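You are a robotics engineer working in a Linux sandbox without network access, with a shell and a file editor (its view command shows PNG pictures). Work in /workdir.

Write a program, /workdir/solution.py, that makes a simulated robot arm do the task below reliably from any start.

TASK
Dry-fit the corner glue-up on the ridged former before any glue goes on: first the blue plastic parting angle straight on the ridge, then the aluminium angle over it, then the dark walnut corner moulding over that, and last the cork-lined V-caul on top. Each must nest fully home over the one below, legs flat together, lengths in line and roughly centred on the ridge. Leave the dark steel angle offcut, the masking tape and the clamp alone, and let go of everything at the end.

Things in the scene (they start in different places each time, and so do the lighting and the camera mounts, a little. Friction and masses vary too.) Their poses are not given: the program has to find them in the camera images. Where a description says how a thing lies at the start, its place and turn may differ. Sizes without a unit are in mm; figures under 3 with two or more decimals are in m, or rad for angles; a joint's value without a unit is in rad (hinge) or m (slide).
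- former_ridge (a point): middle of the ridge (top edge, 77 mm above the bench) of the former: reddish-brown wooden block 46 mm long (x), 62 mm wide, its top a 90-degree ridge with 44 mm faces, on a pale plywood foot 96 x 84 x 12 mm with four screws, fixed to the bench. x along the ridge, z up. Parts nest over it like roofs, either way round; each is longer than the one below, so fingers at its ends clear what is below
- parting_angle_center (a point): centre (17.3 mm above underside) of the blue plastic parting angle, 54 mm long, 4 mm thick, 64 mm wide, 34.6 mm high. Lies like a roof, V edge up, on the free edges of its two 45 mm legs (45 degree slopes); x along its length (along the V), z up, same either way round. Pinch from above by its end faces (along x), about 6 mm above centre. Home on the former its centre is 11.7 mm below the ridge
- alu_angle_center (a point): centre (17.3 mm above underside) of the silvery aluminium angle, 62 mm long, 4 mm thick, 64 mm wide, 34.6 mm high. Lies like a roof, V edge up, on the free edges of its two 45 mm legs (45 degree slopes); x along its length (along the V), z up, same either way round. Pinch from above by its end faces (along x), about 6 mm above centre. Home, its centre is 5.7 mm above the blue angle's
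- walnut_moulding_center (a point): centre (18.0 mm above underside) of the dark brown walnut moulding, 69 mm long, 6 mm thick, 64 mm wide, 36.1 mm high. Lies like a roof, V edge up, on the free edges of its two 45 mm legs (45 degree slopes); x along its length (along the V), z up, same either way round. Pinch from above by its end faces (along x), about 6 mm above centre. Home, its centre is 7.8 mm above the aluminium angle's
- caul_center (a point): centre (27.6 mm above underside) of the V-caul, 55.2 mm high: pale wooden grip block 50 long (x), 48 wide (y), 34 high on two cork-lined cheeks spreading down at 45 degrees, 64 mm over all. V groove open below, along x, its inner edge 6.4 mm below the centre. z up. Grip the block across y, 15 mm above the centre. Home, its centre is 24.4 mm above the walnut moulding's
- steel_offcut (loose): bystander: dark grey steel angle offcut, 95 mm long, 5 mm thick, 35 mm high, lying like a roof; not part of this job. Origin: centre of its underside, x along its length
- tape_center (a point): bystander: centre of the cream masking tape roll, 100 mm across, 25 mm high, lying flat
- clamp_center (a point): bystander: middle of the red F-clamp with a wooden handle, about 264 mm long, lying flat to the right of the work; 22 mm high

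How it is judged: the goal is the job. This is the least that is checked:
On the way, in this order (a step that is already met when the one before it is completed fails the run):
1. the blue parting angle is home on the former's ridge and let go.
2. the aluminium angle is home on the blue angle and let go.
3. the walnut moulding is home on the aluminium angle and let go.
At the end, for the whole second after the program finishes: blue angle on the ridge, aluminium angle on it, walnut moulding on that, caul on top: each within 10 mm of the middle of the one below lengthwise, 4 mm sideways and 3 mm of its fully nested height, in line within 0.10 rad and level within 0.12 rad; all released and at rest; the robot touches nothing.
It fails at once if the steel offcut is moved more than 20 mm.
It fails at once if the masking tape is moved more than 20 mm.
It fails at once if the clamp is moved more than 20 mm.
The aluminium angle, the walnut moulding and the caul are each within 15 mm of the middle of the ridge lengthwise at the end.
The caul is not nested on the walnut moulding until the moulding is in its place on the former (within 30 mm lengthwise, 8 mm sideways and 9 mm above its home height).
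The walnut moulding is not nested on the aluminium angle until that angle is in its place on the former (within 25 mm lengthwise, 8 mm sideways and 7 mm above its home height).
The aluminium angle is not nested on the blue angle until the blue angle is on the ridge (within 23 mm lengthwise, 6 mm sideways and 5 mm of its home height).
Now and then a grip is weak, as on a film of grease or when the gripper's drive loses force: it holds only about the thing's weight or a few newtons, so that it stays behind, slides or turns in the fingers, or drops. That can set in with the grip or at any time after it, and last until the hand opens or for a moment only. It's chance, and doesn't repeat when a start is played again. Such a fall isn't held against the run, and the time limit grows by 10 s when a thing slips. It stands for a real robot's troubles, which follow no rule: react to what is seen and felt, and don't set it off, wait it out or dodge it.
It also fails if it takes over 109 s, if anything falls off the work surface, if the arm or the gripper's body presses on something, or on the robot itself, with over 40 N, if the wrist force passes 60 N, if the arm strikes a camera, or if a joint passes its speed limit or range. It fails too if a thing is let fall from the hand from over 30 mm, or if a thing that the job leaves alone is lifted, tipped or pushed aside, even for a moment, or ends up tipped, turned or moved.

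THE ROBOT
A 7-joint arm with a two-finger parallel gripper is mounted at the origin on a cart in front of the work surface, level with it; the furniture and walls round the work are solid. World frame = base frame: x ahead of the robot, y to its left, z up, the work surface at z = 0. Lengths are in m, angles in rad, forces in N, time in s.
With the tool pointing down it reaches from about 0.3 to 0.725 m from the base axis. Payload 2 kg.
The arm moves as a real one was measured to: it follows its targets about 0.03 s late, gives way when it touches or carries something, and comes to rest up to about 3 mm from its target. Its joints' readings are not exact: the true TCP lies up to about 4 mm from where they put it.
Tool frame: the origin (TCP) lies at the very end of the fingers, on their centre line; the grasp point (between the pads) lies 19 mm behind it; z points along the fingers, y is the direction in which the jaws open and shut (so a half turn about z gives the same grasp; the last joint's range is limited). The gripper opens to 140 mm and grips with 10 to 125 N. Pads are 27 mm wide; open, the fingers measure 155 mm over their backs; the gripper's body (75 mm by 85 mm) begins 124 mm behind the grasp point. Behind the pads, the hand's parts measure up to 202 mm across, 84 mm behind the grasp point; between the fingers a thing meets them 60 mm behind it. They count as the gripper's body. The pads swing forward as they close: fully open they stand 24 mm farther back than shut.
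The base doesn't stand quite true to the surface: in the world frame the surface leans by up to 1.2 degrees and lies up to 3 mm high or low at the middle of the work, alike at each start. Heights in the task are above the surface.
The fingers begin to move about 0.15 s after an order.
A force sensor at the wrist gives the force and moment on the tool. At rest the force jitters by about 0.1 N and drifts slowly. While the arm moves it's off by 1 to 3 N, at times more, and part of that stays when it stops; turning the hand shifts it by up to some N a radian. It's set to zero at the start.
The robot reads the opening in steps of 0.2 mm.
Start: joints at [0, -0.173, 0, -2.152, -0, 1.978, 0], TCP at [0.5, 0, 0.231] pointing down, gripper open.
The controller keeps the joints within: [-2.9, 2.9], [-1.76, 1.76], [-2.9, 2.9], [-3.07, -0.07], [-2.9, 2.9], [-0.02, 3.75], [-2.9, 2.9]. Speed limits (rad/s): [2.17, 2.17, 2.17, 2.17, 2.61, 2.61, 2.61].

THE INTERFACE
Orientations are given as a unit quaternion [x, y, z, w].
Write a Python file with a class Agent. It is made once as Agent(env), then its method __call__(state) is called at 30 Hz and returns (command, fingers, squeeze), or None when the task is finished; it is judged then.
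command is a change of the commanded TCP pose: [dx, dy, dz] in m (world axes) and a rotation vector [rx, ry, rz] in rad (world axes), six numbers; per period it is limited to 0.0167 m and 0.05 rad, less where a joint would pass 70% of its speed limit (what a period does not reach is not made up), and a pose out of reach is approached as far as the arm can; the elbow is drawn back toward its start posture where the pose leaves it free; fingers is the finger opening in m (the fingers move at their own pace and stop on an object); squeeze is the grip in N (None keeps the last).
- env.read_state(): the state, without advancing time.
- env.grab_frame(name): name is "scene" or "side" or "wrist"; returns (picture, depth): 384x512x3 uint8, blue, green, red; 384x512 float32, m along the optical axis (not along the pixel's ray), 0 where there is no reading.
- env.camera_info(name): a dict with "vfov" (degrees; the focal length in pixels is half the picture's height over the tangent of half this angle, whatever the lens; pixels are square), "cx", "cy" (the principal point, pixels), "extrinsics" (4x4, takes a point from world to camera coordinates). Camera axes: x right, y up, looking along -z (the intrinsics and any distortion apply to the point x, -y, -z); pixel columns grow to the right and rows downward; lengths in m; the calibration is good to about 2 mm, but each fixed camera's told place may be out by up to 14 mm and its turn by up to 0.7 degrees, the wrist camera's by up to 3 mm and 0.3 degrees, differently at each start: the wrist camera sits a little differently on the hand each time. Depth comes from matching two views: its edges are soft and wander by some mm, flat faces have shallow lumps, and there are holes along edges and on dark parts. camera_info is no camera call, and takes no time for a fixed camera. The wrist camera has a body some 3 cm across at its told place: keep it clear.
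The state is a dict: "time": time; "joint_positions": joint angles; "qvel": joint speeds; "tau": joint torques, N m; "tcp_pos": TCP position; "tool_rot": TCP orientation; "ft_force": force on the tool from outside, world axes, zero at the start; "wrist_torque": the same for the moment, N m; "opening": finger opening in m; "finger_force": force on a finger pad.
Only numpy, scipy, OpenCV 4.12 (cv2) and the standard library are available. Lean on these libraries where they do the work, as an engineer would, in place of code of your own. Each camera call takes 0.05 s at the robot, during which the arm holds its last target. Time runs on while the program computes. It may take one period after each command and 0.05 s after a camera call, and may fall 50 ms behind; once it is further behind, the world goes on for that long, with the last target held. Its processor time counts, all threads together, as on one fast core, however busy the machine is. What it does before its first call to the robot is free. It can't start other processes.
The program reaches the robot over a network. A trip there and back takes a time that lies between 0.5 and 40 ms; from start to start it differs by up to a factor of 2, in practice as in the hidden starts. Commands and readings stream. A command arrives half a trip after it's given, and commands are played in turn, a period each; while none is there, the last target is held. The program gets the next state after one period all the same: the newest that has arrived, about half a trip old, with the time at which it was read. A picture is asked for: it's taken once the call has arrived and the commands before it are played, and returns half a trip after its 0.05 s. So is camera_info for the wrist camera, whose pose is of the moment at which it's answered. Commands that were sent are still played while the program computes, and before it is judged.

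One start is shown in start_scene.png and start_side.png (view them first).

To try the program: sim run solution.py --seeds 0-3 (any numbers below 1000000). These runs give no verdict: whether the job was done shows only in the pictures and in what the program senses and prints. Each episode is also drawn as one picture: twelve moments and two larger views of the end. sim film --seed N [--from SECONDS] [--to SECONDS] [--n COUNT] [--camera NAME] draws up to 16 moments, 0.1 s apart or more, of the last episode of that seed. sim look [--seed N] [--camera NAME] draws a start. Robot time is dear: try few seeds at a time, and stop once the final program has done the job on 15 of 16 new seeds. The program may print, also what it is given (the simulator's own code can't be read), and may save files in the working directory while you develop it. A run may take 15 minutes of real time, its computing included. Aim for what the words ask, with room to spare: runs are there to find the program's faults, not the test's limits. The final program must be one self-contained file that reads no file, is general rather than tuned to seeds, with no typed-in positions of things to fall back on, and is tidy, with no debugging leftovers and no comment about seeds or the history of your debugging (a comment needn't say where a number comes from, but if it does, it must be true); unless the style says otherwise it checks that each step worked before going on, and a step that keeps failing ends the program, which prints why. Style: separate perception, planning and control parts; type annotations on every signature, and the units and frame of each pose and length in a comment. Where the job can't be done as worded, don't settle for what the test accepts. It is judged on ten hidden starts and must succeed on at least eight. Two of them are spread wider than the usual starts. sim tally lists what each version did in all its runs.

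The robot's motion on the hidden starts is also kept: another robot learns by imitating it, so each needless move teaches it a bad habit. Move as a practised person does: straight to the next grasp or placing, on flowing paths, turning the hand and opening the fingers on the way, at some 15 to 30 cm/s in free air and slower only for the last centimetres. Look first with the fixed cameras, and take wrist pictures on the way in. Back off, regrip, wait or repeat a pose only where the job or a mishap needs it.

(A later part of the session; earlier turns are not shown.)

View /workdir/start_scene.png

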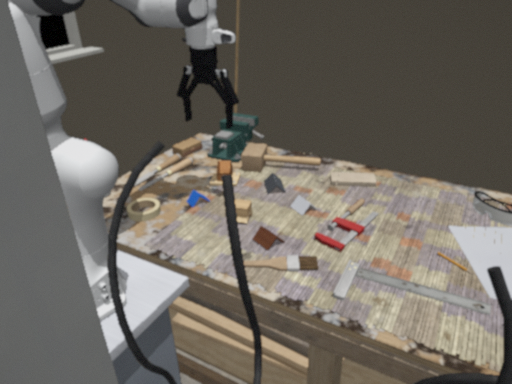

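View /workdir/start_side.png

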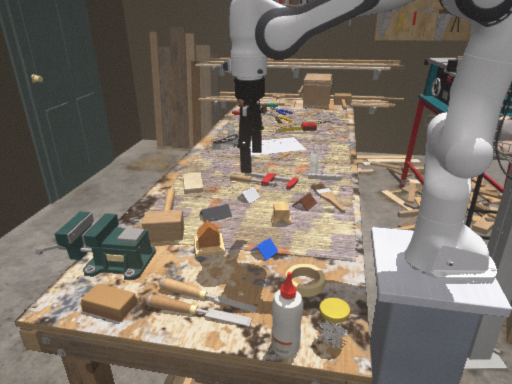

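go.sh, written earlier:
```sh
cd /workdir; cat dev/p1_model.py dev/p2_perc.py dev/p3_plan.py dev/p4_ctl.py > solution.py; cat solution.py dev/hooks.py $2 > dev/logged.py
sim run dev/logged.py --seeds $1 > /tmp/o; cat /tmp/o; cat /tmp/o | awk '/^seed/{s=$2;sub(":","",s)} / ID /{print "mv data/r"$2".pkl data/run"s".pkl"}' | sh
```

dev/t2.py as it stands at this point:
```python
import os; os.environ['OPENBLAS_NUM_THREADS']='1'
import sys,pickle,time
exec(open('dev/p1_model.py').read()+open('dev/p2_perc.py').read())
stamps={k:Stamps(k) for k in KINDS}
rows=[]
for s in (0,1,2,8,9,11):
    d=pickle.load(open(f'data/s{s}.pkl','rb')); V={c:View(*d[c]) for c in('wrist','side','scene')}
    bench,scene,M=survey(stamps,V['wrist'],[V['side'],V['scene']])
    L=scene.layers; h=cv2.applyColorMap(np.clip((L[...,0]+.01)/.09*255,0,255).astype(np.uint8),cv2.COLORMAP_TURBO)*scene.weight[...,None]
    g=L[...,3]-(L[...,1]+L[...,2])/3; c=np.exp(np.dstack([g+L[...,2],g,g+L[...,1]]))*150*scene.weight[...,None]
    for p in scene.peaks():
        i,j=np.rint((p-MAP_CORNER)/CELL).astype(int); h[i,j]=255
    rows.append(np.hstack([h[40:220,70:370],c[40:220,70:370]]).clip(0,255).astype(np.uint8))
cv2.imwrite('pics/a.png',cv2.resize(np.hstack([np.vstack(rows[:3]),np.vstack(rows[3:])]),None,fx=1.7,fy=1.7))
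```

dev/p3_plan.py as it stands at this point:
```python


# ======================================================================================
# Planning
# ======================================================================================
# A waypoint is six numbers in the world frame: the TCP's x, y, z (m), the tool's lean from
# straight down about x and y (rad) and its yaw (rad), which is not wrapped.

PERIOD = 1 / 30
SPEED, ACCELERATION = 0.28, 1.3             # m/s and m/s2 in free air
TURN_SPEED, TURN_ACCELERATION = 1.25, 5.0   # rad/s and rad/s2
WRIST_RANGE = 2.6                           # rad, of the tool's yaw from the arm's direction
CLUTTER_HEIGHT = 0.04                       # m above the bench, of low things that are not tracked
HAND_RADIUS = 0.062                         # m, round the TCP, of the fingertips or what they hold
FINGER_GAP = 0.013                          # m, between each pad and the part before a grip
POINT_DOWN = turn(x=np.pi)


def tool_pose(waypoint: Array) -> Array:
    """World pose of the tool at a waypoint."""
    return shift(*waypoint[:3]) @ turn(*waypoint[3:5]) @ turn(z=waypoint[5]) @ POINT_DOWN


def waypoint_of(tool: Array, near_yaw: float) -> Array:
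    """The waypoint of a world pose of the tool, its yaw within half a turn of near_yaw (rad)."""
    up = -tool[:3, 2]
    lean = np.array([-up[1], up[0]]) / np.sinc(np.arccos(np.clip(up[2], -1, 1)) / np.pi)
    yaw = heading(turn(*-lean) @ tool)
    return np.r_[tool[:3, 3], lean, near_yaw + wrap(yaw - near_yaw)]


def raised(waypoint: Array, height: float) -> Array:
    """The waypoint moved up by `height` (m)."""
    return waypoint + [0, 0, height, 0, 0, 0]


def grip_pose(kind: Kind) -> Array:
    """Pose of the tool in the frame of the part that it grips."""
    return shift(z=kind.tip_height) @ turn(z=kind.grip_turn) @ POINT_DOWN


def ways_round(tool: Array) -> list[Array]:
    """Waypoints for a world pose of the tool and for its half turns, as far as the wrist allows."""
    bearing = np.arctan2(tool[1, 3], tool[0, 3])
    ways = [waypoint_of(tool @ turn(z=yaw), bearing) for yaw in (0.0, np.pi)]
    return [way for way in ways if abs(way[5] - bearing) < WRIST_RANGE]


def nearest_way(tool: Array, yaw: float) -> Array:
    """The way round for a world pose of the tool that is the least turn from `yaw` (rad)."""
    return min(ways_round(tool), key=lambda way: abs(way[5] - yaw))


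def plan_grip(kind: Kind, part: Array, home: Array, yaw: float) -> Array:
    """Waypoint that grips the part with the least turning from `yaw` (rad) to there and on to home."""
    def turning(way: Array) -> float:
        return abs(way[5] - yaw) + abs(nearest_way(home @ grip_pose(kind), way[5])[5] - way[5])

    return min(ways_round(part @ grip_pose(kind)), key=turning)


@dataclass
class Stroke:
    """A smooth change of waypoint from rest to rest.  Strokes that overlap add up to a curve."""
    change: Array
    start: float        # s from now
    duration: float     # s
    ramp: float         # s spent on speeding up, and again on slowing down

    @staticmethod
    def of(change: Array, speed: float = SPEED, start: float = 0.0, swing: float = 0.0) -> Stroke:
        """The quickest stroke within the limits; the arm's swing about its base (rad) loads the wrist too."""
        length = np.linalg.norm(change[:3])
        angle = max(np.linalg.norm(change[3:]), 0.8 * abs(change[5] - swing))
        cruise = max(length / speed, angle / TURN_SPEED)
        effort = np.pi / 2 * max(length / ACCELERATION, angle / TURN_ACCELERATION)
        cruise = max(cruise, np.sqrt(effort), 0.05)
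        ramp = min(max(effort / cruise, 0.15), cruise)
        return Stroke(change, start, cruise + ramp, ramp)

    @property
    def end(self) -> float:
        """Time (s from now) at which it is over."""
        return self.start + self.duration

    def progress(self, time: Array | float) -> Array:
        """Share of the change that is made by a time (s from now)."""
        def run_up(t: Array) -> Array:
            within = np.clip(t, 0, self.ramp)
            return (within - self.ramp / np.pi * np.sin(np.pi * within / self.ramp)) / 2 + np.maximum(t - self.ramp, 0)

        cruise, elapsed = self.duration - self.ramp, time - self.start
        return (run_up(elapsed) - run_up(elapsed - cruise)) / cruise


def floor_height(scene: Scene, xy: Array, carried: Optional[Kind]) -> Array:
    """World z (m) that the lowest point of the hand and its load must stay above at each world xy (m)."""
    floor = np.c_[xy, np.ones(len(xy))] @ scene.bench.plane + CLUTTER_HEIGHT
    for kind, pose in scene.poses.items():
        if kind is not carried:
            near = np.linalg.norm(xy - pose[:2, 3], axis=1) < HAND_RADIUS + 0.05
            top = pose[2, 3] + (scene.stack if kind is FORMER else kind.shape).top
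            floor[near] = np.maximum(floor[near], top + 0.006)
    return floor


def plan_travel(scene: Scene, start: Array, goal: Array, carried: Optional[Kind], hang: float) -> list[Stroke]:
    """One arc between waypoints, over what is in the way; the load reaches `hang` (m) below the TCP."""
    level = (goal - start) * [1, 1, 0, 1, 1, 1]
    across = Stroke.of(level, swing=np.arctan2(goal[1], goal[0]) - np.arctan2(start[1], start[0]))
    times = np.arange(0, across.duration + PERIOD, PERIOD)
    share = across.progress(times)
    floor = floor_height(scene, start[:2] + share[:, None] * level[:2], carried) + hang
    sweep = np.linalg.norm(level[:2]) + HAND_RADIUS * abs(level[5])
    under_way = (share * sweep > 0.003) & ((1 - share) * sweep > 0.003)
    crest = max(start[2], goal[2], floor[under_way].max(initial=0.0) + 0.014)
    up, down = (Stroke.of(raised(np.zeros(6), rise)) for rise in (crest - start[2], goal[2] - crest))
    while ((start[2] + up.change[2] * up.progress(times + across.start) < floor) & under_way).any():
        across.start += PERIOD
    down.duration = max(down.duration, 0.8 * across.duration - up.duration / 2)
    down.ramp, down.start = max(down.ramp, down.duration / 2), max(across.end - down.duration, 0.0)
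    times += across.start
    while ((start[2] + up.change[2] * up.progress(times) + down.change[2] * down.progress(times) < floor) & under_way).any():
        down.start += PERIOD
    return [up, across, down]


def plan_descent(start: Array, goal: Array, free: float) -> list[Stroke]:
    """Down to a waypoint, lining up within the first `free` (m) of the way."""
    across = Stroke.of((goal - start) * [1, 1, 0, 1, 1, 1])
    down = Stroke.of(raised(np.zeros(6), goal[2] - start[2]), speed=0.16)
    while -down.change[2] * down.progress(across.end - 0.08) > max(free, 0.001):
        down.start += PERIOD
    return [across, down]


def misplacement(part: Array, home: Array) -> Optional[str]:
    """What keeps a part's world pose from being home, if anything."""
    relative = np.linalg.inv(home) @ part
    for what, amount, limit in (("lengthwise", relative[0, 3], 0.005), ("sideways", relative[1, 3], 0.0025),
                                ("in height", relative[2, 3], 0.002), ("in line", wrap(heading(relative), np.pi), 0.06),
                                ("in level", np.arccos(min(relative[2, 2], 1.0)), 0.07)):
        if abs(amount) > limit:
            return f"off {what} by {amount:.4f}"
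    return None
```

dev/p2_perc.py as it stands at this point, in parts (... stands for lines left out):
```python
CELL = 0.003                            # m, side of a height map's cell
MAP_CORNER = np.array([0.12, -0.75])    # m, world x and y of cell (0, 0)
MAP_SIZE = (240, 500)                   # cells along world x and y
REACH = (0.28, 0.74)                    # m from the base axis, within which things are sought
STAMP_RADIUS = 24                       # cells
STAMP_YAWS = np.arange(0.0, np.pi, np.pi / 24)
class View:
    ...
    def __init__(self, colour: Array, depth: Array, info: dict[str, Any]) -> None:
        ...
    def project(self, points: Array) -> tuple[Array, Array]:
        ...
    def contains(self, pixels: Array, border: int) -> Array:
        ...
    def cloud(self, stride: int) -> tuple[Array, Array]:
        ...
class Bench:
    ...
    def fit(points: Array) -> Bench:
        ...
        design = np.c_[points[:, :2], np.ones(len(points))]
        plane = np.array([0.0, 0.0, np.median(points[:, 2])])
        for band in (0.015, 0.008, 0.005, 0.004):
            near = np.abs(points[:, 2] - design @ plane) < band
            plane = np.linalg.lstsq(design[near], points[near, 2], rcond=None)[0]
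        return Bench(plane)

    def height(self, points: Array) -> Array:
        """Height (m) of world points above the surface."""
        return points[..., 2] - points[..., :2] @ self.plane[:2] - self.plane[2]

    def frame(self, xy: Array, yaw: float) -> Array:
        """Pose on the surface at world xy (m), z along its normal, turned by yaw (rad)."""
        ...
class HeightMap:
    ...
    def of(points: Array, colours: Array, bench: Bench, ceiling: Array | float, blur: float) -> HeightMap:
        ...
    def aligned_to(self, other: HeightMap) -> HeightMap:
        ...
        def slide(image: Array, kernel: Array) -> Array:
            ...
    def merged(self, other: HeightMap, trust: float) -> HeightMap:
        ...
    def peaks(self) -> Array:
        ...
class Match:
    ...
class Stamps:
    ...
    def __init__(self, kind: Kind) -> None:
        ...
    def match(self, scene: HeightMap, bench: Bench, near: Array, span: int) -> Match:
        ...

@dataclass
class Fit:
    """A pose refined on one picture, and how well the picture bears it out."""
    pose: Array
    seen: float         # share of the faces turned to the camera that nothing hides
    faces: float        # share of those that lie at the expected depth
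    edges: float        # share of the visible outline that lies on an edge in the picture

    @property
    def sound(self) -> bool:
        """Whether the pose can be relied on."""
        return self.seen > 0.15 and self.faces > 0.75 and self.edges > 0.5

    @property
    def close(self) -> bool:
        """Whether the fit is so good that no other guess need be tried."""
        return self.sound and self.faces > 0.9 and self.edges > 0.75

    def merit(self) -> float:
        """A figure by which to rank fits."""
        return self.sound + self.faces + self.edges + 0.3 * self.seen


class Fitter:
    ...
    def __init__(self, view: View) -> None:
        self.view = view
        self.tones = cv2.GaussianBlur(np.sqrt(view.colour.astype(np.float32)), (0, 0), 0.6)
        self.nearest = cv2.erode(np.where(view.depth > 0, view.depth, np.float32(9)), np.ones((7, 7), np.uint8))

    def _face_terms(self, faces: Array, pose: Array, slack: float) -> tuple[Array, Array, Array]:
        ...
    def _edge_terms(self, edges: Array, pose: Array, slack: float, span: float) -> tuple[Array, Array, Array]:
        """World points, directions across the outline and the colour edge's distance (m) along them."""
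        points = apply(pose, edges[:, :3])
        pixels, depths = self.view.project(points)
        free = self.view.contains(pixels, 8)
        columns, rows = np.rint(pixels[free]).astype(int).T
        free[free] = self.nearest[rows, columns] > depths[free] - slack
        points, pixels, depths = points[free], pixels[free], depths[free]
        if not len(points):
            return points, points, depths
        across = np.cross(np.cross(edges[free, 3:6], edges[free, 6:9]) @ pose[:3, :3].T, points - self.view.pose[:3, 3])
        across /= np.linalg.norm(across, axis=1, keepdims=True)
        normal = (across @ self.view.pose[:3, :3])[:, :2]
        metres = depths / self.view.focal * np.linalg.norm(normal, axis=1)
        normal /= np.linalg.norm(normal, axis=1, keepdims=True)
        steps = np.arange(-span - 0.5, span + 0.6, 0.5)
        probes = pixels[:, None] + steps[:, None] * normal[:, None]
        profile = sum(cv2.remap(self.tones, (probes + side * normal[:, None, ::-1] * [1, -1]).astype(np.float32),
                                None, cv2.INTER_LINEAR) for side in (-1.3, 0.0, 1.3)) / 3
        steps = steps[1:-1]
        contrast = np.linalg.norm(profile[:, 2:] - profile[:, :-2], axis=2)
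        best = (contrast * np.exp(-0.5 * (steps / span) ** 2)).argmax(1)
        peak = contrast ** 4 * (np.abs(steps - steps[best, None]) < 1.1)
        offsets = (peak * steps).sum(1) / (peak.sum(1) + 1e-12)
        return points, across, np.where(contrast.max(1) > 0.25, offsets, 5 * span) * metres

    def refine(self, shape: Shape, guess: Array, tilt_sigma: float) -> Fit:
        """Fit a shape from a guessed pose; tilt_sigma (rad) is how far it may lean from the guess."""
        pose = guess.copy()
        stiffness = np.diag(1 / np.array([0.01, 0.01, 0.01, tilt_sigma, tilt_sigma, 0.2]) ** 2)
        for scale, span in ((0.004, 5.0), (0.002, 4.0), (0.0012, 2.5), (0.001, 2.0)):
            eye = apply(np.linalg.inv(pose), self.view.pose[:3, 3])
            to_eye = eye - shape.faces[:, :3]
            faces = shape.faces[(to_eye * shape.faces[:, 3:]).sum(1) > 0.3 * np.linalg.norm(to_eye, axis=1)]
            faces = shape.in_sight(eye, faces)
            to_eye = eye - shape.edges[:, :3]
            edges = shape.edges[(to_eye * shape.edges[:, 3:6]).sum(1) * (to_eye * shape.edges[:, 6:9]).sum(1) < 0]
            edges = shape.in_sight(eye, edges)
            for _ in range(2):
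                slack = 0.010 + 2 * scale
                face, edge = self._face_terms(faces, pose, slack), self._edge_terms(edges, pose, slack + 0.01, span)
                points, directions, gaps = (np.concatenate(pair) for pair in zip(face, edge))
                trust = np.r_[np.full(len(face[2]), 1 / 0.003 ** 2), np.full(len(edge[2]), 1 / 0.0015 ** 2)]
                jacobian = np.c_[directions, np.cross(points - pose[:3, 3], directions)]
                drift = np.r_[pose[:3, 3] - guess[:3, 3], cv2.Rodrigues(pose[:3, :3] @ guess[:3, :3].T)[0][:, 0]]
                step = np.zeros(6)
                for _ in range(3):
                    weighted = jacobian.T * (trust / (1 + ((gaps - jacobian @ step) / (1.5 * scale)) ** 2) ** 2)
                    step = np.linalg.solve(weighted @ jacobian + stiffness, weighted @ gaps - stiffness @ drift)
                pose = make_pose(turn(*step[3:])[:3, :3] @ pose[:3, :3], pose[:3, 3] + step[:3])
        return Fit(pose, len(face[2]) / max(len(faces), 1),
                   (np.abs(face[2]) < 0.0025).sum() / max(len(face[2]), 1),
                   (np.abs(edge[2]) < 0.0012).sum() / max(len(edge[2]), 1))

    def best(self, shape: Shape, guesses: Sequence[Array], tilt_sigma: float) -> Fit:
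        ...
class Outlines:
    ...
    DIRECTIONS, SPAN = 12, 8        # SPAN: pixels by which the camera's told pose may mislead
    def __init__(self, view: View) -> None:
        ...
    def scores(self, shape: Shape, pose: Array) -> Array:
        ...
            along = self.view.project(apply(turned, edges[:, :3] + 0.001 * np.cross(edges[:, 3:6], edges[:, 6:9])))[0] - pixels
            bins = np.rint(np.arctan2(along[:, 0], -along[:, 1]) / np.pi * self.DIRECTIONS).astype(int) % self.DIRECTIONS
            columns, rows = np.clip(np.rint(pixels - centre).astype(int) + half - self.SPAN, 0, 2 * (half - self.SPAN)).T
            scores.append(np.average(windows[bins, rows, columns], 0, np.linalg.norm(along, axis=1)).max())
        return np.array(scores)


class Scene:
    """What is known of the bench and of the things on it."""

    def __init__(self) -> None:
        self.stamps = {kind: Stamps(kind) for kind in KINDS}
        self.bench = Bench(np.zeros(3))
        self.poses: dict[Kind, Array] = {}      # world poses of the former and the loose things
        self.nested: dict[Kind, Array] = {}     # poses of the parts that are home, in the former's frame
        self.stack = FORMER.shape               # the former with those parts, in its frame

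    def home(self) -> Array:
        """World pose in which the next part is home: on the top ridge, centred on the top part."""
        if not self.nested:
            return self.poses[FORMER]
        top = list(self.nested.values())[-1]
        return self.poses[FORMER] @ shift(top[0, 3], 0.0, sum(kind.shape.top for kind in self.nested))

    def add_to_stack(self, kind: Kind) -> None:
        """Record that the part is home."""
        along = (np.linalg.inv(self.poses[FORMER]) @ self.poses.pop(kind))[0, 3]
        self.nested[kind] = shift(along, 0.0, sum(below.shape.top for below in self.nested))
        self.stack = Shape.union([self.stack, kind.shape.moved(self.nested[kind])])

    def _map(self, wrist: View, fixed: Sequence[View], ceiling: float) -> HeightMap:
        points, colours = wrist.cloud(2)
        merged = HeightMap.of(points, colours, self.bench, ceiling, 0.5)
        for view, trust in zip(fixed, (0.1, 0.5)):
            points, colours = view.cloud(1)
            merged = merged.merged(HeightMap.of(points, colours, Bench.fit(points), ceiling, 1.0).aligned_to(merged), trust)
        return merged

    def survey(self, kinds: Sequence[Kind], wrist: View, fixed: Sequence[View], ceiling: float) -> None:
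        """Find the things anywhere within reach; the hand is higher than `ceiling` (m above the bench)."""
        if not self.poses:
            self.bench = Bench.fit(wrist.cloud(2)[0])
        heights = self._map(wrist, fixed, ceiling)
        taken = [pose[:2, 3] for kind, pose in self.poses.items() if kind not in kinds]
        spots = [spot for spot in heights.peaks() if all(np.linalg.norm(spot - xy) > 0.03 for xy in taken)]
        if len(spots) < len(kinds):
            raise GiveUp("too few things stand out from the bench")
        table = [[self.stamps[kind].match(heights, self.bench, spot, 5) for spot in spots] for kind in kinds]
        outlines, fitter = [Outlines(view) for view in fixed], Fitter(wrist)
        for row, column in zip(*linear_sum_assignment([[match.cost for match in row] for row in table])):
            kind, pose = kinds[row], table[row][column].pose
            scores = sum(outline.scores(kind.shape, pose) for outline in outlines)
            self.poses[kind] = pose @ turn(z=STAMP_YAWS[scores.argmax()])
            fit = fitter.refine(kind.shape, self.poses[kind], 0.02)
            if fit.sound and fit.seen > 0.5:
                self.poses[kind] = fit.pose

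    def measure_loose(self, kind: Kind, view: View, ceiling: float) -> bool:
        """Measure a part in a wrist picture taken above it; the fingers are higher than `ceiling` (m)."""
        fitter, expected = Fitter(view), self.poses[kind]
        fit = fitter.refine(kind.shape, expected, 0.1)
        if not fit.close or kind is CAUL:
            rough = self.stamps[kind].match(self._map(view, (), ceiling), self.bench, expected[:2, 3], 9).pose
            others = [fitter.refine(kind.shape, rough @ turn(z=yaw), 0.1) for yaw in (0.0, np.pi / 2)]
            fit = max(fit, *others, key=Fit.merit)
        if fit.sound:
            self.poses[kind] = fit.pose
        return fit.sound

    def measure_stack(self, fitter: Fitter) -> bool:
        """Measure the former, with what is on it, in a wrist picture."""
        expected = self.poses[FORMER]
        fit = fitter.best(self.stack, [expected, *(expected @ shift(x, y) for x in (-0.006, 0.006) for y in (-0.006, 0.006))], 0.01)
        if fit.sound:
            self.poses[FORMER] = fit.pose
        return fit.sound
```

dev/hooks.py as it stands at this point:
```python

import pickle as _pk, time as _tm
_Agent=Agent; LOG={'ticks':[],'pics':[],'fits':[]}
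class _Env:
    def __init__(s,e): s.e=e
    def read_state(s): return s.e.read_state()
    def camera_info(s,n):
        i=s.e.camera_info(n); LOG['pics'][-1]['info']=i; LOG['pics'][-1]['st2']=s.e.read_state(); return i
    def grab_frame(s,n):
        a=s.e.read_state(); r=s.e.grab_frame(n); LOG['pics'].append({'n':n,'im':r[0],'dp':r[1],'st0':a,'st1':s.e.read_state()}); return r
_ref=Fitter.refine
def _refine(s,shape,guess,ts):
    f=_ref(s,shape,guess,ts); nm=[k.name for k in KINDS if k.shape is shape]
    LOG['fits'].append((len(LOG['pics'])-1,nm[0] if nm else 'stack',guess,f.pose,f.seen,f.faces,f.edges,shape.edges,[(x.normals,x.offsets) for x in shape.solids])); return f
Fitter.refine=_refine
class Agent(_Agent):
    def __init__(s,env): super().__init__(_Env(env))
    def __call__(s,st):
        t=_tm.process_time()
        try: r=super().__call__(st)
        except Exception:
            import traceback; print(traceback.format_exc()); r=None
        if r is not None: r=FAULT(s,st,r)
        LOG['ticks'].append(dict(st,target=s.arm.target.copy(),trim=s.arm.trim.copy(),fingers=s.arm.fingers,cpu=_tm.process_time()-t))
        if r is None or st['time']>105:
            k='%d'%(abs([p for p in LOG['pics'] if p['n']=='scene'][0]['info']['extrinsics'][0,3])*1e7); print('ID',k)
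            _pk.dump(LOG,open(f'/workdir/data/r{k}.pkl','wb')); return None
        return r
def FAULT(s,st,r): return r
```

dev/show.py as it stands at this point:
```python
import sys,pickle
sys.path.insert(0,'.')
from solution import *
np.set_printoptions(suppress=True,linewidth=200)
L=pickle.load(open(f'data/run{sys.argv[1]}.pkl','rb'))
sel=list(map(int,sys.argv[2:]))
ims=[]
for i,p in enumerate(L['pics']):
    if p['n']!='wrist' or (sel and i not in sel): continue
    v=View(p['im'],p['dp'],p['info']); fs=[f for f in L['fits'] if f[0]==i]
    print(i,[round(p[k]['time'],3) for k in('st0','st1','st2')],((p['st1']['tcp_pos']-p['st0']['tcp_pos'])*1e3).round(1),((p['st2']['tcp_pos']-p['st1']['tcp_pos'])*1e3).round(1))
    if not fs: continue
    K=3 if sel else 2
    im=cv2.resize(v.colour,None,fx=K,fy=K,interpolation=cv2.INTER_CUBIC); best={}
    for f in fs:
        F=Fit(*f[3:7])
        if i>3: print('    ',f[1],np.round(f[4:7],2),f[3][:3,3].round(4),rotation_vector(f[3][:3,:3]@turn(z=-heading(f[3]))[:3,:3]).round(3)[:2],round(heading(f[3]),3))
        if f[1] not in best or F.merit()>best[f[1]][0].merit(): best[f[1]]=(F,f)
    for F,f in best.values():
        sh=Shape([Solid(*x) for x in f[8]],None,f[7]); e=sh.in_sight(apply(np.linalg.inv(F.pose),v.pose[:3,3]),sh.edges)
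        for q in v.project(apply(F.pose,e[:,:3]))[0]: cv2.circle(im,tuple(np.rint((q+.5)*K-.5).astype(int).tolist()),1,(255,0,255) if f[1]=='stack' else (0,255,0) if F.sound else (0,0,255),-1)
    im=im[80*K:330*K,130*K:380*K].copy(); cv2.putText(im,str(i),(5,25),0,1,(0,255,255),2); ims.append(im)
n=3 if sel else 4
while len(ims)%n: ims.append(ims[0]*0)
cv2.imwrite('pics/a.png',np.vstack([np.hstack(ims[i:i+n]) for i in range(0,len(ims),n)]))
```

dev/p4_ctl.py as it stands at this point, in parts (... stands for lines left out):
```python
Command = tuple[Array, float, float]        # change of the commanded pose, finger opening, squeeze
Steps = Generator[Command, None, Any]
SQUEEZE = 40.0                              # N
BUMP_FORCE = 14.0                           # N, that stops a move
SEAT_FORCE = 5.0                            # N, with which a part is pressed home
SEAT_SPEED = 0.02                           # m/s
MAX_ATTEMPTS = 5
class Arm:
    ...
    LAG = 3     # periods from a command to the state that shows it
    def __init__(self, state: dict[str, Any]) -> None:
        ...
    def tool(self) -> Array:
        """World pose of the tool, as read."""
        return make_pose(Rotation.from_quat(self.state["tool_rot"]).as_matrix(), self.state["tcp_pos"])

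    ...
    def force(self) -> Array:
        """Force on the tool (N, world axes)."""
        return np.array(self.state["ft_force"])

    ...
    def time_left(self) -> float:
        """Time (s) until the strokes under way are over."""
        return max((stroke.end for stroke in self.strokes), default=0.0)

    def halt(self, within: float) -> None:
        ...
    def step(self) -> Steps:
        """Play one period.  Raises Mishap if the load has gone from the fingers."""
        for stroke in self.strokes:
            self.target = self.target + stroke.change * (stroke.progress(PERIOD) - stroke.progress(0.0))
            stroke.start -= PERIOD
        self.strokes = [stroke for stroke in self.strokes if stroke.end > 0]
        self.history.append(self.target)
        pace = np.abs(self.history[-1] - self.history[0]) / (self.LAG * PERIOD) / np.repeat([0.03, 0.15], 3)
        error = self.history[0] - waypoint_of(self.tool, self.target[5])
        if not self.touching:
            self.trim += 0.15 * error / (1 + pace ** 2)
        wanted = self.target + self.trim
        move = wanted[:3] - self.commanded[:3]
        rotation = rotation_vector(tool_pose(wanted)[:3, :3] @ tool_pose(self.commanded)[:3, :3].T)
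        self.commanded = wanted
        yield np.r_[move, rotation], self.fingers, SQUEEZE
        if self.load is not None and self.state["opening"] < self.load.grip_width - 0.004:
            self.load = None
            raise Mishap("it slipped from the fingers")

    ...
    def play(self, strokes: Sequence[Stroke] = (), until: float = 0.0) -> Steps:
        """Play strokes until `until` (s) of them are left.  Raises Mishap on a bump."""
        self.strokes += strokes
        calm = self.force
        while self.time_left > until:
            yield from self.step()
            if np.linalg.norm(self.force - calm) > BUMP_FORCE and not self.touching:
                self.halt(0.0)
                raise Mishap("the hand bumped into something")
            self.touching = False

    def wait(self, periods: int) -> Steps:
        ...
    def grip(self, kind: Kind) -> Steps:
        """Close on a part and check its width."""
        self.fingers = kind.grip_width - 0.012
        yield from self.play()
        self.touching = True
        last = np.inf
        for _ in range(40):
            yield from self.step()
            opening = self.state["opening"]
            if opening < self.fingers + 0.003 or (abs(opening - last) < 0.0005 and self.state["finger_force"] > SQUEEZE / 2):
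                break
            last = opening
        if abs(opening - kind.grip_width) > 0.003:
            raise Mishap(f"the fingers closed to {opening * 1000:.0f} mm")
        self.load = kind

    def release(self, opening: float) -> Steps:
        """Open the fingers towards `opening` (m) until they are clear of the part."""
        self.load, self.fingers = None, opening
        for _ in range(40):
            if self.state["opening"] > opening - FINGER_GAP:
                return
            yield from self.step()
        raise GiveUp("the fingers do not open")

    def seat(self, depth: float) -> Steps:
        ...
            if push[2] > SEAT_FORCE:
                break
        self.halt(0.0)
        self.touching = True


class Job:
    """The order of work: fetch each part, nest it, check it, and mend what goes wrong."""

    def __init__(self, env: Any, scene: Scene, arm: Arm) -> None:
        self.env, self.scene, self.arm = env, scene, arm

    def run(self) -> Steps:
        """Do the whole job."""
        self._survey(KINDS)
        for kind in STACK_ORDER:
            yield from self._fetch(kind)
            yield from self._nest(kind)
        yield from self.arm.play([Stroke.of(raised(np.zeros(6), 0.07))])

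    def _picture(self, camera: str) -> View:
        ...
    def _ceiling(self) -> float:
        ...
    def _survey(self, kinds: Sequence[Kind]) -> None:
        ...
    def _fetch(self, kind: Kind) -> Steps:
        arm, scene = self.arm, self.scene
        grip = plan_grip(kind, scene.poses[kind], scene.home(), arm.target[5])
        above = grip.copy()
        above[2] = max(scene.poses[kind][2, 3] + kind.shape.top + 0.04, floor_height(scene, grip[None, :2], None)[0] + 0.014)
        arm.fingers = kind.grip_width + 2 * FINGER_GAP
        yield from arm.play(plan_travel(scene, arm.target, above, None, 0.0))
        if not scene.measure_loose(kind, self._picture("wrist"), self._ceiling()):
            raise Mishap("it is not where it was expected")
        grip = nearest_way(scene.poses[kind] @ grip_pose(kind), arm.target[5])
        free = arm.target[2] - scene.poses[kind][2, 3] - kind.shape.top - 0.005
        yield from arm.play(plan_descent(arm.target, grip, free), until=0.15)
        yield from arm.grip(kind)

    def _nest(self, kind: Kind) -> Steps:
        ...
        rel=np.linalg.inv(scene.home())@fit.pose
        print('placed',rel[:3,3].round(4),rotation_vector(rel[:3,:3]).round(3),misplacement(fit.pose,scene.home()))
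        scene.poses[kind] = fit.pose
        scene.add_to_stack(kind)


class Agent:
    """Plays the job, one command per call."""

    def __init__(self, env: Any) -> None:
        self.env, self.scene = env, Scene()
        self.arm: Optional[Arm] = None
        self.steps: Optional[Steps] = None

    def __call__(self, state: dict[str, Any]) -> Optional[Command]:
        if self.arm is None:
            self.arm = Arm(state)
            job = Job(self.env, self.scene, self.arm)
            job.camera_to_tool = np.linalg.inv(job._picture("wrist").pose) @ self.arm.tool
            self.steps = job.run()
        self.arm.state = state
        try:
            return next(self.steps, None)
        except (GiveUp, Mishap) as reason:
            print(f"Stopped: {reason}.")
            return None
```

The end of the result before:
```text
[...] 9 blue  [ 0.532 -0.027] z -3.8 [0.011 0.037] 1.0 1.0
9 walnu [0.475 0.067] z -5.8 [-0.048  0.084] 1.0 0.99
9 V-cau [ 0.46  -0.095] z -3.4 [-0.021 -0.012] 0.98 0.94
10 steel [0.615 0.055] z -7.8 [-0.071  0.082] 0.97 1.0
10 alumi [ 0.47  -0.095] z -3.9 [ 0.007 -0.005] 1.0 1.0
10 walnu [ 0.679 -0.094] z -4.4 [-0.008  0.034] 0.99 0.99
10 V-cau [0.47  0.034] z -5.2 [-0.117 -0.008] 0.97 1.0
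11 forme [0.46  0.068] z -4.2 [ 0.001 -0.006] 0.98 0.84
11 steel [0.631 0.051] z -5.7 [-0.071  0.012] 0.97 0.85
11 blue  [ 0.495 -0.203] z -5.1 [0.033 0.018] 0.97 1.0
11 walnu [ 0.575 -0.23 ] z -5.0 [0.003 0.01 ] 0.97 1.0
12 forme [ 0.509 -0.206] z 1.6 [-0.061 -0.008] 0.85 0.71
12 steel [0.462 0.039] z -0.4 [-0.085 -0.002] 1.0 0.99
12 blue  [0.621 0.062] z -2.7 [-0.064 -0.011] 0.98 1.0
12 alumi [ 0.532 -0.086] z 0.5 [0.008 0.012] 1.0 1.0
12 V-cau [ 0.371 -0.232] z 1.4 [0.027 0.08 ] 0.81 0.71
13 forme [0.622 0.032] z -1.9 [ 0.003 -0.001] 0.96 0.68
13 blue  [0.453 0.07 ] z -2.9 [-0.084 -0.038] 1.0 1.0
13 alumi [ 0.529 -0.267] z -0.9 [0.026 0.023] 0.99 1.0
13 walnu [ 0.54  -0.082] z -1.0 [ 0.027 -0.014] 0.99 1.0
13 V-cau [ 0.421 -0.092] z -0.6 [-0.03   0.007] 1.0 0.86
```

```bash
cd /workdir; python3 - <<'E'
p=open('dev/p2_perc.py').read()
a=p.index('    @staticmethod\n    def fit(points'); b=p.index('    def height(self')
p=p[:a]+'''    @staticmethod
    def fit(points: Array, band: float) -> Bench:
        """The plane with the most world points (m) within `band` (m) of it, of those within reach."""
        reach = np.hypot(points[:, 0], points[:, 1])
        points = points[(np.abs(points[:, 2]) < 0.04) & (points[:, 0] > REACH[0]) & (reach < REACH[1])]
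        picks = np.random.default_rng(0).integers(len(points), size=1500)
        design, heights = np.c_[points[picks, :2], np.ones(len(picks))], points[picks, 2]
        trials = (np.linalg.pinv(design[:900].reshape(-1, 3, 3)) @ heights[:900].reshape(-1, 3, 1))[..., 0]
        plane = trials[np.minimum(np.abs(trials @ design.T - heights), band).sum(1).argmin()]
        for _ in range(3):
            near = np.abs(heights - design @ plane) < band
            plane = np.linalg.lstsq(design[near], heights[near], rcond=None)[0]
        return Bench(plane)

'''+p[b:]
p=p.replace("cv2.GaussianBlur(np.sqrt(view.colour.astype(np.float32)), (0, 0), 0.6)","cv2.GaussianBlur(view.colour.astype(np.float32), (0, 0), 0.6)").replace("contrast.max(1) > 0.25","contrast.max(1) > 4.0")
p=p[:p.index('class Scene:')]+'''class Scene:
    """What is known of the bench and of the things on it."""

    def __init__(self) -> None:
        self.stamps = {kind: Stamps(kind) for kind in KINDS}
        self.bench = Bench(np.zeros(3))
        self.poses: dict[Kind, Array] = {}      # world poses of the former and the loose things
        self.measured: set[Kind] = set()        # those of them that the wrist camera has confirmed
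        self.nested: dict[Kind, Array] = {}     # poses of the parts that are home, in the former's frame
        self.stack = FORMER.shape               # the former with those parts, in its frame

    def home(self) -> Array:
        """World pose in which the next part is home: on the top ridge, centred on the top part."""
        along = list(self.nested.values())[-1][0, 3] if self.nested else 0.0
        return self.poses[FORMER] @ shift(along, 0.0, self.stack.top)

    def on_stack(self, pose: Array) -> bool:
        """Whether a part in this world pose rests on the top ridge, however askew."""
        offset = apply(np.linalg.inv(self.home()), pose[:3, 3])
        return bool(np.hypot(*offset[:2]) < 0.04 and -0.0035 < offset[2] < 0.04)

    def add_to_stack(self, kind: Kind) -> None:
        """Record that the part is home."""
        along = (np.linalg.inv(self.poses[FORMER]) @ self.poses.pop(kind))[0, 3]
        self.nested[kind] = shift(along, 0.0, self.stack.top)
        self.stack = Shape.union([self.stack, kind.shape.moved(self.nested[kind])])

    def _accept(self, kind: Kind, fit: Fit) -> bool:
        if fit.sound:
            self.poses[kind] = fit.pose
            self.measured.add(kind)
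        return fit.sound

    def _map(self, wrist: View, fixed: Sequence[View], ceiling: float) -> HeightMap:
        merged = HeightMap.of(*wrist.cloud(2), self.bench, ceiling, 0.5)
        for view, trust in zip(fixed, (0.1, 0.5)):
            points, colours = view.cloud(1)
            other = HeightMap.of(points, colours, Bench.fit(points, 0.004), ceiling, 1.0)
            merged = merged.merged(other.aligned_to(merged), trust)
        return merged

    def survey(self, kinds: Sequence[Kind], wrist: View, fixed: Sequence[View], ceiling: float) -> None:
        """Find the things anywhere within reach; the hand is higher than `ceiling` (m above the bench)."""
        if not self.poses:
            self.bench = Bench.fit(wrist.cloud(2)[0], 0.0012)
        heights = self._map(wrist, fixed, ceiling)
        taken = [pose[:2, 3] for kind, pose in self.poses.items() if kind not in kinds]
        spots = [spot for spot in heights.peaks() if all(np.linalg.norm(spot - xy) > 0.03 for xy in taken)]
        if len(spots) < len(kinds):
            raise GiveUp("too few things stand out from the bench")
        table = [[self.stamps[kind].match(heights, self.bench, spot, 5) for spot in spots] for kind in kinds]
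        outlines, fitter = [Outlines(view) for view in fixed], Fitter(wrist)
        for row, column in zip(*linear_sum_assignment([[match.cost for match in row] for row in table])):
            kind, rough = kinds[row], table[row][column].pose
            scores = sum(outline.scores(kind.shape, rough) for outline in outlines)
            self.poses[kind] = rough @ turn(z=STAMP_YAWS[scores.argmax()])
            self.measured.discard(kind)
            fit = fitter.best(kind.shape, [self.poses[kind], rough], 0.005 if kind is FORMER else 0.1)
            if fit.close and fit.seen > 0.5:
                self._accept(kind, fit)

    def measure_loose(self, kind: Kind, view: View, ceiling: float) -> bool:
        """Measure a part on the bench in a wrist picture; the fingers are higher than `ceiling` (m above it)."""
        fitter, heights, expected = Fitter(view), self._map(view, (), ceiling), self.poses[kind]
        match = self.stamps[kind].match(heights, self.bench, expected[:2, 3], 9)
        if kind is ALU and self.stamps[STEEL].match(heights, self.bench, match.pose[:2, 3], 7).cost < match.cost:
            return False
        fits = [fitter.best(kind.shape, [match.pose, expected], 0.2)]
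        if kind is CAUL:        # its block is nearly square
            fits.append(fitter.refine(kind.shape, fits[0].pose @ turn(z=np.pi / 2), 0.2))
        fit = max(fits, key=Fit.merit)
        return fit.looks_like(kind) and self._accept(kind, fit)

    def measure_on_stack(self, kind: Kind, view: View) -> bool:
        """Measure a part that may lie on the stack in a wrist picture."""
        guesses = [self.home() @ shift(x) @ turn(x=roll) for roll in (0.0, 0.35, -0.35) for x in (0.0, 0.01, -0.01, 0.02, -0.02)]
        fit = Fitter(view).best(kind.shape, guesses, 0.2)
        return self.on_stack(fit.pose) and fit.looks_like(kind) and self._accept(kind, fit)

    def measure_held(self, kind: Kind, fitter: Fitter, tool: Array, grip: Array) -> Optional[Array]:
        """A held part's pose in the tool's frame, given the tool's world pose and its pose on the part as gripped."""
        guesses = [tool @ shift(z=slid - 0.012) @ turn(y=swung) @ shift(z=0.012) @ np.linalg.inv(grip)
                   for swung in (0.0, 0.35, -0.35, 0.7, -0.7) for slid in (0.0, 0.009, 0.018)]
        fit = fitter.best(kind.shape, guesses, 0.3)
        return np.linalg.inv(tool) @ fit.pose if fit.sound else None

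    def measure_stack(self, fitter: Fitter) -> bool:
        """Measure the former, with what is on it, in a wrist picture."""
        known = self.poses[FORMER]
        level = make_pose(self.bench.frame(known[:2, 3], heading(known))[:3, :3], known[:3, 3])
        offsets = [(0.0, 0.0)] + [(r * np.cos(a), r * np.sin(a)) for r in (0.006, 0.013) for a in np.arange(6) * np.pi / 3]
        return self._accept(FORMER, fitter.best(self.stack, [level @ shift(*offset) for offset in offsets], 0.005))
'''
p=p.replace('''on an edge in the picture

''','''on an edge in the picture
    tint: Array         # of the faces, as in Kind

''').replace('''    def merit(self)''','''    def looks_like(self, kind: Kind) -> bool:
        """Whether the colour suits the thing."""
        return bool(np.linalg.norm(self.tint - kind.tint) < 0.12 + 0.55 * np.linalg.norm(kind.tint))

    def merit(self)''').replace('''        return Fit(pose, len(face[2]) / max(len(faces), 1),
                   (np.abs(face[2]) < 0.0025).sum() / max(len(face[2]), 1),
                   (np.abs(edge[2]) < 0.0012).sum() / max(len(edge[2]), 1))''','''        columns, rows = np.rint(self.view.project(face[0])[0]).astype(int).T
        blue, green, red = np.log(self.tones[rows, columns].sum(0) / max(len(rows), 1) + 8)
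        return Fit(pose, len(face[2]) / max(len(faces), 1),
                   (np.abs(face[2]) < 0.0025).sum() / max(len(face[2]), 1),
                   (np.abs(edge[2]) < 0.0012).sum() / max(len(edge[2]), 1), np.array([red - green, blue - green]))''')
p=p.replace("self.seen > 0.15","self.seen > 0.08")
open('dev/p2_perc.py','w').write(p)

p=open('dev/p3_plan.py').read()
p=p.replace("0.28, 1.3 ","0.28, 1.1 ").replace("np.sqrt(effort), 0.05)","np.sqrt(effort), 0.12)").replace("effort / cruise, 0.15)","effort / cruise, 0.2)")
p=p.replace("speed=0.16)","speed=0.15)")
p=p.replace('''@dataclass
class Stroke:''','''def plan_fingers(kind: Kind, part: Array, points: Array) -> tuple[Array, float]:
    """The tool's pose on a loose part, and the opening (m), that best keep the fingers off the world points."""
    def crowding(option: tuple[float, float, float]) -> int:
        gap, lift, aside = option
        across, along, height = np.abs(local[:, 0] - aside), np.abs(local[:, 1]) - kind.grip_width / 2, -local[:, 2] - lift
        finger_back = gap + 0.011 + 0.35 * np.maximum(height - 0.01, 0)
        return max(int(((across < 0.017) & (height > -0.001) & (along > 0.005) & (along < finger_back)).sum()), 4)

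    local = apply(np.linalg.inv(part @ grip_pose(kind)), points)
    local = local[(np.abs(local[:, 0]) < 0.03) & (local[:, 2] < 0.001) & (np.abs(local[:, 1]) > kind.grip_width / 2 + 0.005)]
    gap, lift, aside = min(((gap, lift, aside) for aside in (0.0, 0.008, -0.008) for lift in (0.0, 0.005, 0.01)
                            for gap in (FINGER_GAP, 0.009, 0.006)), key=crowding)
    return grip_pose(kind) @ shift(x=aside, z=-lift), kind.grip_width + 2 * gap


def plan_fingers_on_stack(kind: Kind, part: Array, home: Array) -> tuple[Array, float]:
    """The same for a part askew on the stack: an angle is drawn to the middle, where the fingers clear what is below."""
    along = 0.0 if kind is CAUL else apply(np.linalg.inv(part), home[:3, 3])[0]
    return shift(along) @ grip_pose(kind), min(kind.grip_width + 2 * (abs(along) + FINGER_GAP), 0.14)


@dataclass
class Stroke:''')
p=p.replace('relative[1, 3], 0.0025)','relative[1, 3], 0.003)').replace('relative[2, 3], 0.002)','relative[2, 3], 0.0022)').replace('1.0)), 0.07)','1.0)), 0.085)')
open('dev/p3_plan.py','w').write(p)
h=open('dev/hooks.py').read()
h=h.replace("i=s.e.camera_info(n); LOG['pics'][-1]['info']=i; LOG['pics'][-1]['st2']=s.e.read_state(); return i","s.a=s.e.read_state(); s.i=s.e.camera_info(n); return s.i")
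h=h.replace("'st0':a,'st1':s.e.read_state()","'info':s.i,'st0':s.a,'st1':a,'st2':s.e.read_state()").replace("for x in shape.solids]))","for x in shape.solids],f.tint))")
h=h.replace("trim=s.arm.trim.copy()","trim=s.arm.trim.copy(),cmd=s.arm.commanded.copy()")
h+='''
_mis=misplacement
def misplacement(p,h):
    r=np.linalg.inv(h)@p; r=r@turn(z=np.pi) if r[0,0]<0 else r
    print('  placed',round(LOG['ticks'][-1]['time'],1),(r[:3,3]*1e3).round(1),rotation_vector(r[:3,:3]).round(3)); return _mis(p,h)
_seat=Arm.seat
def seat(s,g):
    r=yield from _seat(s,g); print('  seat',((s.tool[:3,3]-g[:3])*1e3).round(1),s.force.round(1)); return r
Arm.seat=seat
'''
open('dev/hooks.py','w').write(h)
s=open('dev/show.py').read().replace("Fit(*f[3:7])","Fit(*f[3:7],f[9])").replace("round(heading(f[3]),3))","round(heading(f[3]),3),f[9].round(2))")
open('dev/show.py','w').write(s)
E
cat > dev/p4_ctl.py <<'E'


# ======================================================================================
# Control
# ======================================================================================

Command = tuple[Array, float, float]        # change of the commanded pose, finger opening, squeeze
Steps = Generator[Command, None, Any]
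SQUEEZE = 40.0                              # N
BUMP_FORCE = 14.0                           # N, that stops a move
SEAT_FORCE = 5.0                            # N, with which a part is pressed home
SEAT_SPEED, SEAT_RANGE = 0.025, 0.006       # m/s, and m either side of the expected seat
RING_RATE, RING_DAMPING = 16.0, 0.25        # rad/s and damping ratio of the arm's own swaying
MAX_ATTEMPTS = 6


class Arm:
    """Plays strokes, keeps the arm on them and watches the force and the grip."""

    def __init__(self, state: dict[str, Any]) -> None:
        self.state = state
        self.target = waypoint_of(self.tool, 0.0)       # the waypoint to be at now
        self.pace = np.zeros(6)                         # its change in the last period
        self.commanded = self.target.copy()
        self.error = np.zeros(6)                        # target less reading
        self.trim = np.zeros(6)                         # added to the command against a lasting error
        self.strokes: list[Stroke] = []
        self.fingers = state["opening"]                 # m, as ordered
        self.load: Optional[Kind] = None

    @property
    def tool(self) -> Array:
        """World pose of the tool, as read."""
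        return make_pose(Rotation.from_quat(self.state["tool_rot"]).as_matrix(), self.state["tcp_pos"])

    @property
    def force(self) -> Array:
        """Force on the tool (N, world axes)."""
        return np.array(self.state["ft_force"])

    @property
    def time_left(self) -> float:
        """Time (s) until the strokes under way are over."""
        return max((stroke.end for stroke in self.strokes), default=0.0)

    def _advance(self, since: float, until: float) -> Array:
        return sum((stroke.change * (stroke.progress(until) - stroke.progress(since)) for stroke in self.strokes), np.zeros(6))

    def brake(self) -> None:
        """Drop the strokes and come smoothly to rest."""
        within = 0.25
        self.strokes = [Stroke(self.pace * within / PERIOD, -within, 2 * within, within)]

    def freeze(self) -> None:
        """Drop the strokes and hold the target."""
        self.strokes, self.pace = [], np.zeros(6)

    def step(self, yielding: bool = False) -> Steps:
        """Play one period, giving way to contact if `yielding`.  Raises Mishap if the load is gone."""
        before, error = self.pace, self.target - 0.2 * self.pace - waypoint_of(self.tool, self.target[5])
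        self.pace, after = self._advance(0.0, PERIOD), self._advance(PERIOD, 2 * PERIOD)
        self.target = self.target + self.pace
        for stroke in self.strokes:
            stroke.start -= PERIOD
        self.strokes = [stroke for stroke in self.strokes if stroke.end > 0]
        lead = (RING_DAMPING / (RING_RATE * PERIOD)) * (after + self.pace)
        lead[:3] += (after - self.pace)[:3] / (RING_RATE * PERIOD) ** 2
        if not yielding:
            haste = np.abs(before) / PERIOD / np.repeat([0.08, 0.3], 3)
            self.trim = np.clip(self.trim + 0.13 * error / (1 + haste ** 2), -TRIM_LIMIT, TRIM_LIMIT)
            lead[:3] += 0.7 * np.clip(error - self.error, -0.002, 0.002)[:3]
        self.error, wanted = error, self.target + self.trim + lead
        change = wanted - self.commanded
        change /= max(1.0, np.linalg.norm(change[:3]) / 0.016, np.linalg.norm(change[3:]) / 0.049)
        rotation = rotation_vector(tool_pose(self.commanded + change)[:3, :3] @ tool_pose(self.commanded)[:3, :3].T)
        self.commanded = self.commanded + change
        yield np.r_[change[:3], rotation], self.fingers, SQUEEZE
        if self.load is not None and self.state["opening"] < self.load.grip_width - 0.007:
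            self.load = None
            self.brake()
            raise Mishap("it slipped from the fingers")

    def play(self, strokes: Sequence[Stroke] = (), until: float = 0.0, guarded: bool = True) -> Steps:
        """Play strokes until `until` (s) of them are left.  If guarded, raises Mishap on a bump."""
        self.strokes += strokes
        recent = deque([np.zeros(3)], 15)
        while self.time_left > until:
            yield from self.step()
            recent.append(self.force)
            if guarded and np.linalg.norm(self.force) > BUMP_FORCE and np.linalg.norm(self.force - recent[0]) > 0.7 * BUMP_FORCE:
                self.freeze()
                self.target = waypoint_of(self.tool, self.target[5])
                raise Mishap("the hand bumped into something")

    def grip(self, kind: Kind) -> Steps:
        """Close on a part while the strokes run out, and check its width."""
        self.fingers = kind.grip_width - 0.014
        yield from self.play()
        opening = np.inf
        for _ in range(30):
            yield from self.step(yielding=self.state["opening"] < kind.grip_width + 0.006)
            last, opening = opening, self.state["opening"]
            if abs(opening - last) < 0.0005 and (opening < kind.grip_width + 0.002 or self.state["finger_force"] > SQUEEZE / 2):
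                break
        if not -0.006 < opening - kind.grip_width < 0.003:
            raise Mishap(f"the fingers closed to {opening * 1000:.0f} mm")
        self.load = kind

    def open(self, opening: float, enough: float) -> Steps:
        """Order the fingers to `opening` (m) and wait until they are within `enough` (m) of it."""
        self.load, self.fingers = None, opening
        for _ in range(45):
            if abs(self.state["opening"] - opening) < enough:
                return
            yield from self.step(yielding=True)
        raise GiveUp("the fingers do not open")

    def seat(self, goal: Array) -> Steps:
        """Lower the load onto the stack, which is expected at a waypoint, until it bears."""
        self.strokes += plan_descent(self.target, raised(goal, SEAT_RANGE), 0.028)
        self.strokes.append(Stroke.of(raised(np.zeros(6), -2 * SEAT_RANGE), SEAT_SPEED, self.time_left - 0.22))
        calm, bearing = [self.force[2]], 0
        push = 0.0
        while self.time_left > 0 and bearing < 2 and push < BUMP_FORCE:
            near = self.target[2] < goal[2] + 1.5 * SEAT_RANGE
            yield from self.step(yielding=near and push > SEAT_FORCE / 2)
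            if not near:
                calm.append(self.force[2])
            push = self.force[2] - np.median(calm)
            bearing = bearing + 1 if push > SEAT_FORCE else 0
        self.freeze()


class Job:
    """The order of work: fetch each part, nest it, check it, and mend what goes wrong."""

    def __init__(self, env: Any, scene: Scene, arm: Arm) -> None:
        self.env, self.scene, self.arm = env, scene, arm
        self.mount = np.eye(4)      # pose of the tool in the wrist camera's frame
        self.grip = np.eye(4)       # pose of the tool in the held part's frame, as it was gripped

    def run(self) -> Steps:
        """Do the whole job."""
        view = self._picture("wrist")
        self.mount = np.linalg.inv(view.pose) @ self.arm.tool
        self._survey(KINDS, view)
        for kind in STACK_ORDER:
            yield from self._stack(kind)
        yield from self.arm.play([Stroke.of(raised(np.zeros(6), 0.07))], guarded=False)
        print("All four parts are nested on the former.")

    def _picture(self, camera: str) -> View:
        info = self.env.camera_info(camera)     # asked first, as the picture shows the start of its call
        return View(*self.env.grab_frame(camera), info)

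    def _ceiling(self) -> float:
        """Height (m above the bench) below which nothing of the hand is seen."""
        return min(float(self.scene.bench.height(self.arm.tool[:3, 3])) - 0.003, 0.11)

    def _survey(self, kinds: Sequence[Kind], wrist: View) -> None:
        self.scene.survey(kinds, wrist, [self._picture("side"), self._picture("scene")], self._ceiling())

    def _stack(self, kind: Kind) -> Steps:
        """Bring one part home, trying again after a mishap."""
        for attempt in range(MAX_ATTEMPTS):
            try:
                if self.arm.load is None and attempt:
                    yield from self._find_again(kind, attempt)
                if self.arm.load is None and not self._is_home(kind):
                    yield from self._fetch(kind)
                if self.arm.load is not None:
                    yield from self._nest(kind)
                self.scene.add_to_stack(kind)
                return
            except Mishap as mishap:
                print(f"{self.arm.state['time']:.1f} s, {kind.name}: {mishap}.")
        raise GiveUp(f"the {kind.name} is not home after {MAX_ATTEMPTS} attempts")

    def _is_home(self, kind: Kind) -> bool:
        return self.scene.on_stack(self.scene.poses[kind]) and misplacement(self.scene.poses[kind], self.scene.home()) is None

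    def _fetch(self, kind: Kind) -> Steps:
        """Go to a part, measure it on the way in and grip it."""
        arm, scene = self.arm, self.scene
        above = plan_grip(kind, scene.poses[kind], scene.home(), arm.target[5])
        above[2] = max(scene.poses[kind][2, 3] + kind.shape.top + 0.04, floor_height(scene, above[None, :2], kind)[0] + 0.014)
        strokes = plan_travel(scene, arm.target, above, None, 0.0)
        yield from arm.play(strokes, until=max(stroke.end for stroke in strokes) / 2)
        arm.fingers = kind.grip_width + 2 * FINGER_GAP
        yield from arm.play()
        view = self._picture("wrist")
        if scene.on_stack(scene.poses[kind]) and scene.measure_on_stack(kind, view):
            self.grip, opening = plan_fingers_on_stack(kind, scene.poses[kind], scene.home())
        elif scene.measure_loose(kind, view, self._ceiling()):
            points = view.cloud(2)[0]
            self.grip, opening = plan_fingers(kind, scene.poses[kind], points[points[:, 2] < arm.target[2] - 0.005])
        else:
            scene.measured.discard(kind)
            raise Mishap("it is not where it was expected")
        yield from arm.open(opening, 0.015)
        goal = nearest_way(scene.poses[kind] @ self.grip, arm.target[5])
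        free = arm.target[2] - scene.poses[kind][2, 3] - kind.shape.top - 0.005
        yield from arm.play(plan_descent(arm.target, goal, free), until=0.15)
        yield from arm.grip(kind)

    def _nest(self, kind: Kind) -> Steps:
        """Carry the held part to the stack, line it up by sight, press it home, let go and check."""
        arm, scene = self.arm, self.scene
        grip = shift(z=self.grip[2, 3] - kind.tip_height) @ grip_pose(kind)
        hang = grip[2, 3] - kind.shape.bottom
        above = nearest_way(scene.home() @ grip, arm.target[5])
        above[2] = scene.home()[2, 3] + hang + 0.022
        yield from arm.play(plan_travel(scene, arm.target, above, kind, hang))
        view = self._picture("wrist")
        fitter = Fitter(view)
        held = scene.measure_held(kind, fitter, view.pose @ self.mount, grip)
        if held is None:
            raise Mishap("it cannot be made out in the fingers")
        if not scene.measure_stack(fitter):
            raise Mishap("the former cannot be made out")
        goal = min((waypoint_of(scene.home() @ turn(z=yaw) @ np.linalg.inv(held), arm.target[5]) for yaw in (0.0, np.pi)),
                   key=lambda way: abs(way[5] - arm.target[5]))
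        yield from arm.seat(goal)
        if arm.tool[2, 3] > goal[2] + 0.003:
            self._check_home(kind)
        yield from arm.open(kind.grip_width + 2 * FINGER_GAP, 0.008)
        self._check_home(kind)

    def _check_home(self, kind: Kind) -> None:
        if not self.scene.measure_on_stack(kind, self._picture("wrist")):
            raise Mishap("it is not on the stack")
        fault = misplacement(self.scene.poses[kind], self.scene.home())
        if fault:
            raise Mishap(f"it is {fault}")

    def _find_again(self, kind: Kind, attempt: int) -> Steps:
        """Rise with open fingers and look for a part that is not in them."""
        arm, scene = self.arm, self.scene
        arm.fingers = max(arm.fingers, kind.grip_width + 2 * FINGER_GAP)
        yield from arm.play(guarded=False)
        yield from arm.open(arm.fingers, 0.01)
        height = max(floor_height(scene, arm.target[None, :2], None)[0] + 0.02, 0.08 + 0.025 * (attempt - 1))
        yield from arm.play([Stroke.of(raised(np.zeros(6), max(height - arm.target[2], 0.0)))], guarded=False)
        view = self._picture("wrist")
        if scene.measure_on_stack(kind, view) or scene.measure_loose(kind, view, self._ceiling()):
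            return
        doubtful = [other for other in scene.poses if other not in scene.measured and kind not in scene.measured]
        self._survey(doubtful or [kind], view)


class Agent:
    """Plays the job, one command per call."""

    def __init__(self, env: Any) -> None:
        self.env, self.scene = env, Scene()
        self.arm: Optional[Arm] = None
        self.steps: Optional[Steps] = None

    def __call__(self, state: dict[str, Any]) -> Optional[Command]:
        if self.arm is None:
            self.arm = Arm(state)
            self.steps = Job(self.env, self.scene, self.arm).run()
        self.arm.state = state
        try:
            return next(self.steps, None)
        except GiveUp as reason:
            print(f"Stopped: {reason}.")
            return None
E
sed -i 's|^MAX_ATTEMPTS = 6|TRIM_LIMIT = np.repeat([0.012, 0.25], 3)    # m and rad\nMAX_ATTEMPTS = 6|' dev/p4_ctl.py
sh dev/go.sh 1-2
```

```text
seed 1: ran (25.55 s, 0.35 s of it while the program computed)
  peaks (forces smoothed over 0.04 s; joint_speed as a share of its limit): {'wrist_N': 9.81, 'joint_speed': 0.61}
  printed:
      seat [-1.2 -1.1  0.4] [-4.  -0.1  7.2]
      placed 6.1 [-0.3  1.8  0.5] [ 0.009 -0.012  0.002]
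      seat [-1.  -0.5  0.7] [-4.   0.1  9.1]
      placed 12.8 [-0.1  1.3  0.9] [ 0.012 -0.011  0.   ]
      seat [ 0.6 -0.  -2.3] [-2.1  0.4  7.1]
      placed 18.1 [-0.3  1.   0.6] [ 0.016 -0.014 -0.002]
      seat [0.1 0.4 1.2] [-1.7  1.1  4.9]
      placed 23.5 [0.3 0.8 0.6] [-0.005 -0.027 -0.011]
    All four parts are nested on the former.
    ID 4017778
seed 2: ran (20.65 s, 0.37 s of it while the program computed)
  peaks (forces smoothed over 0.04 s; joint_speed as a share of its limit): {'wrist_N': 7.98, 'joint_speed': 0.63}
  printed:
      seat [-0.9  0.5  0.8] [-3.3  0.6  7.5]
      placed 4.9 [0.3 1.  0.6] [ 0.021 -0.001 -0.001]
      seat [-0.4  0.2  0. ] [-2.9  0.9  5.2]
      placed 9.5 [ 0.2  0.7 -0.3] [ 0.012 -0.004  0.001]
      seat [-0.4  0.6  0.3] [-3.   0.7  6.2]
      placed 13.8 [ 0.2  0.3 -0.1] [ 0.027 -0.009 -0.001]
      seat [-1.   0.7  0.1] [-2.5  1.4  5.5]
      placed 18.6 [ 0.1  0.7 -0.3] [ 0.002 -0.     0.   ]
    All four parts are nested on the former.
    ID 4045865
seed 1 drawn, picture: /workdir/pics/film_17_1.png
seed 2 drawn, picture: /workdir/pics/film_17_2.png
2 run
```

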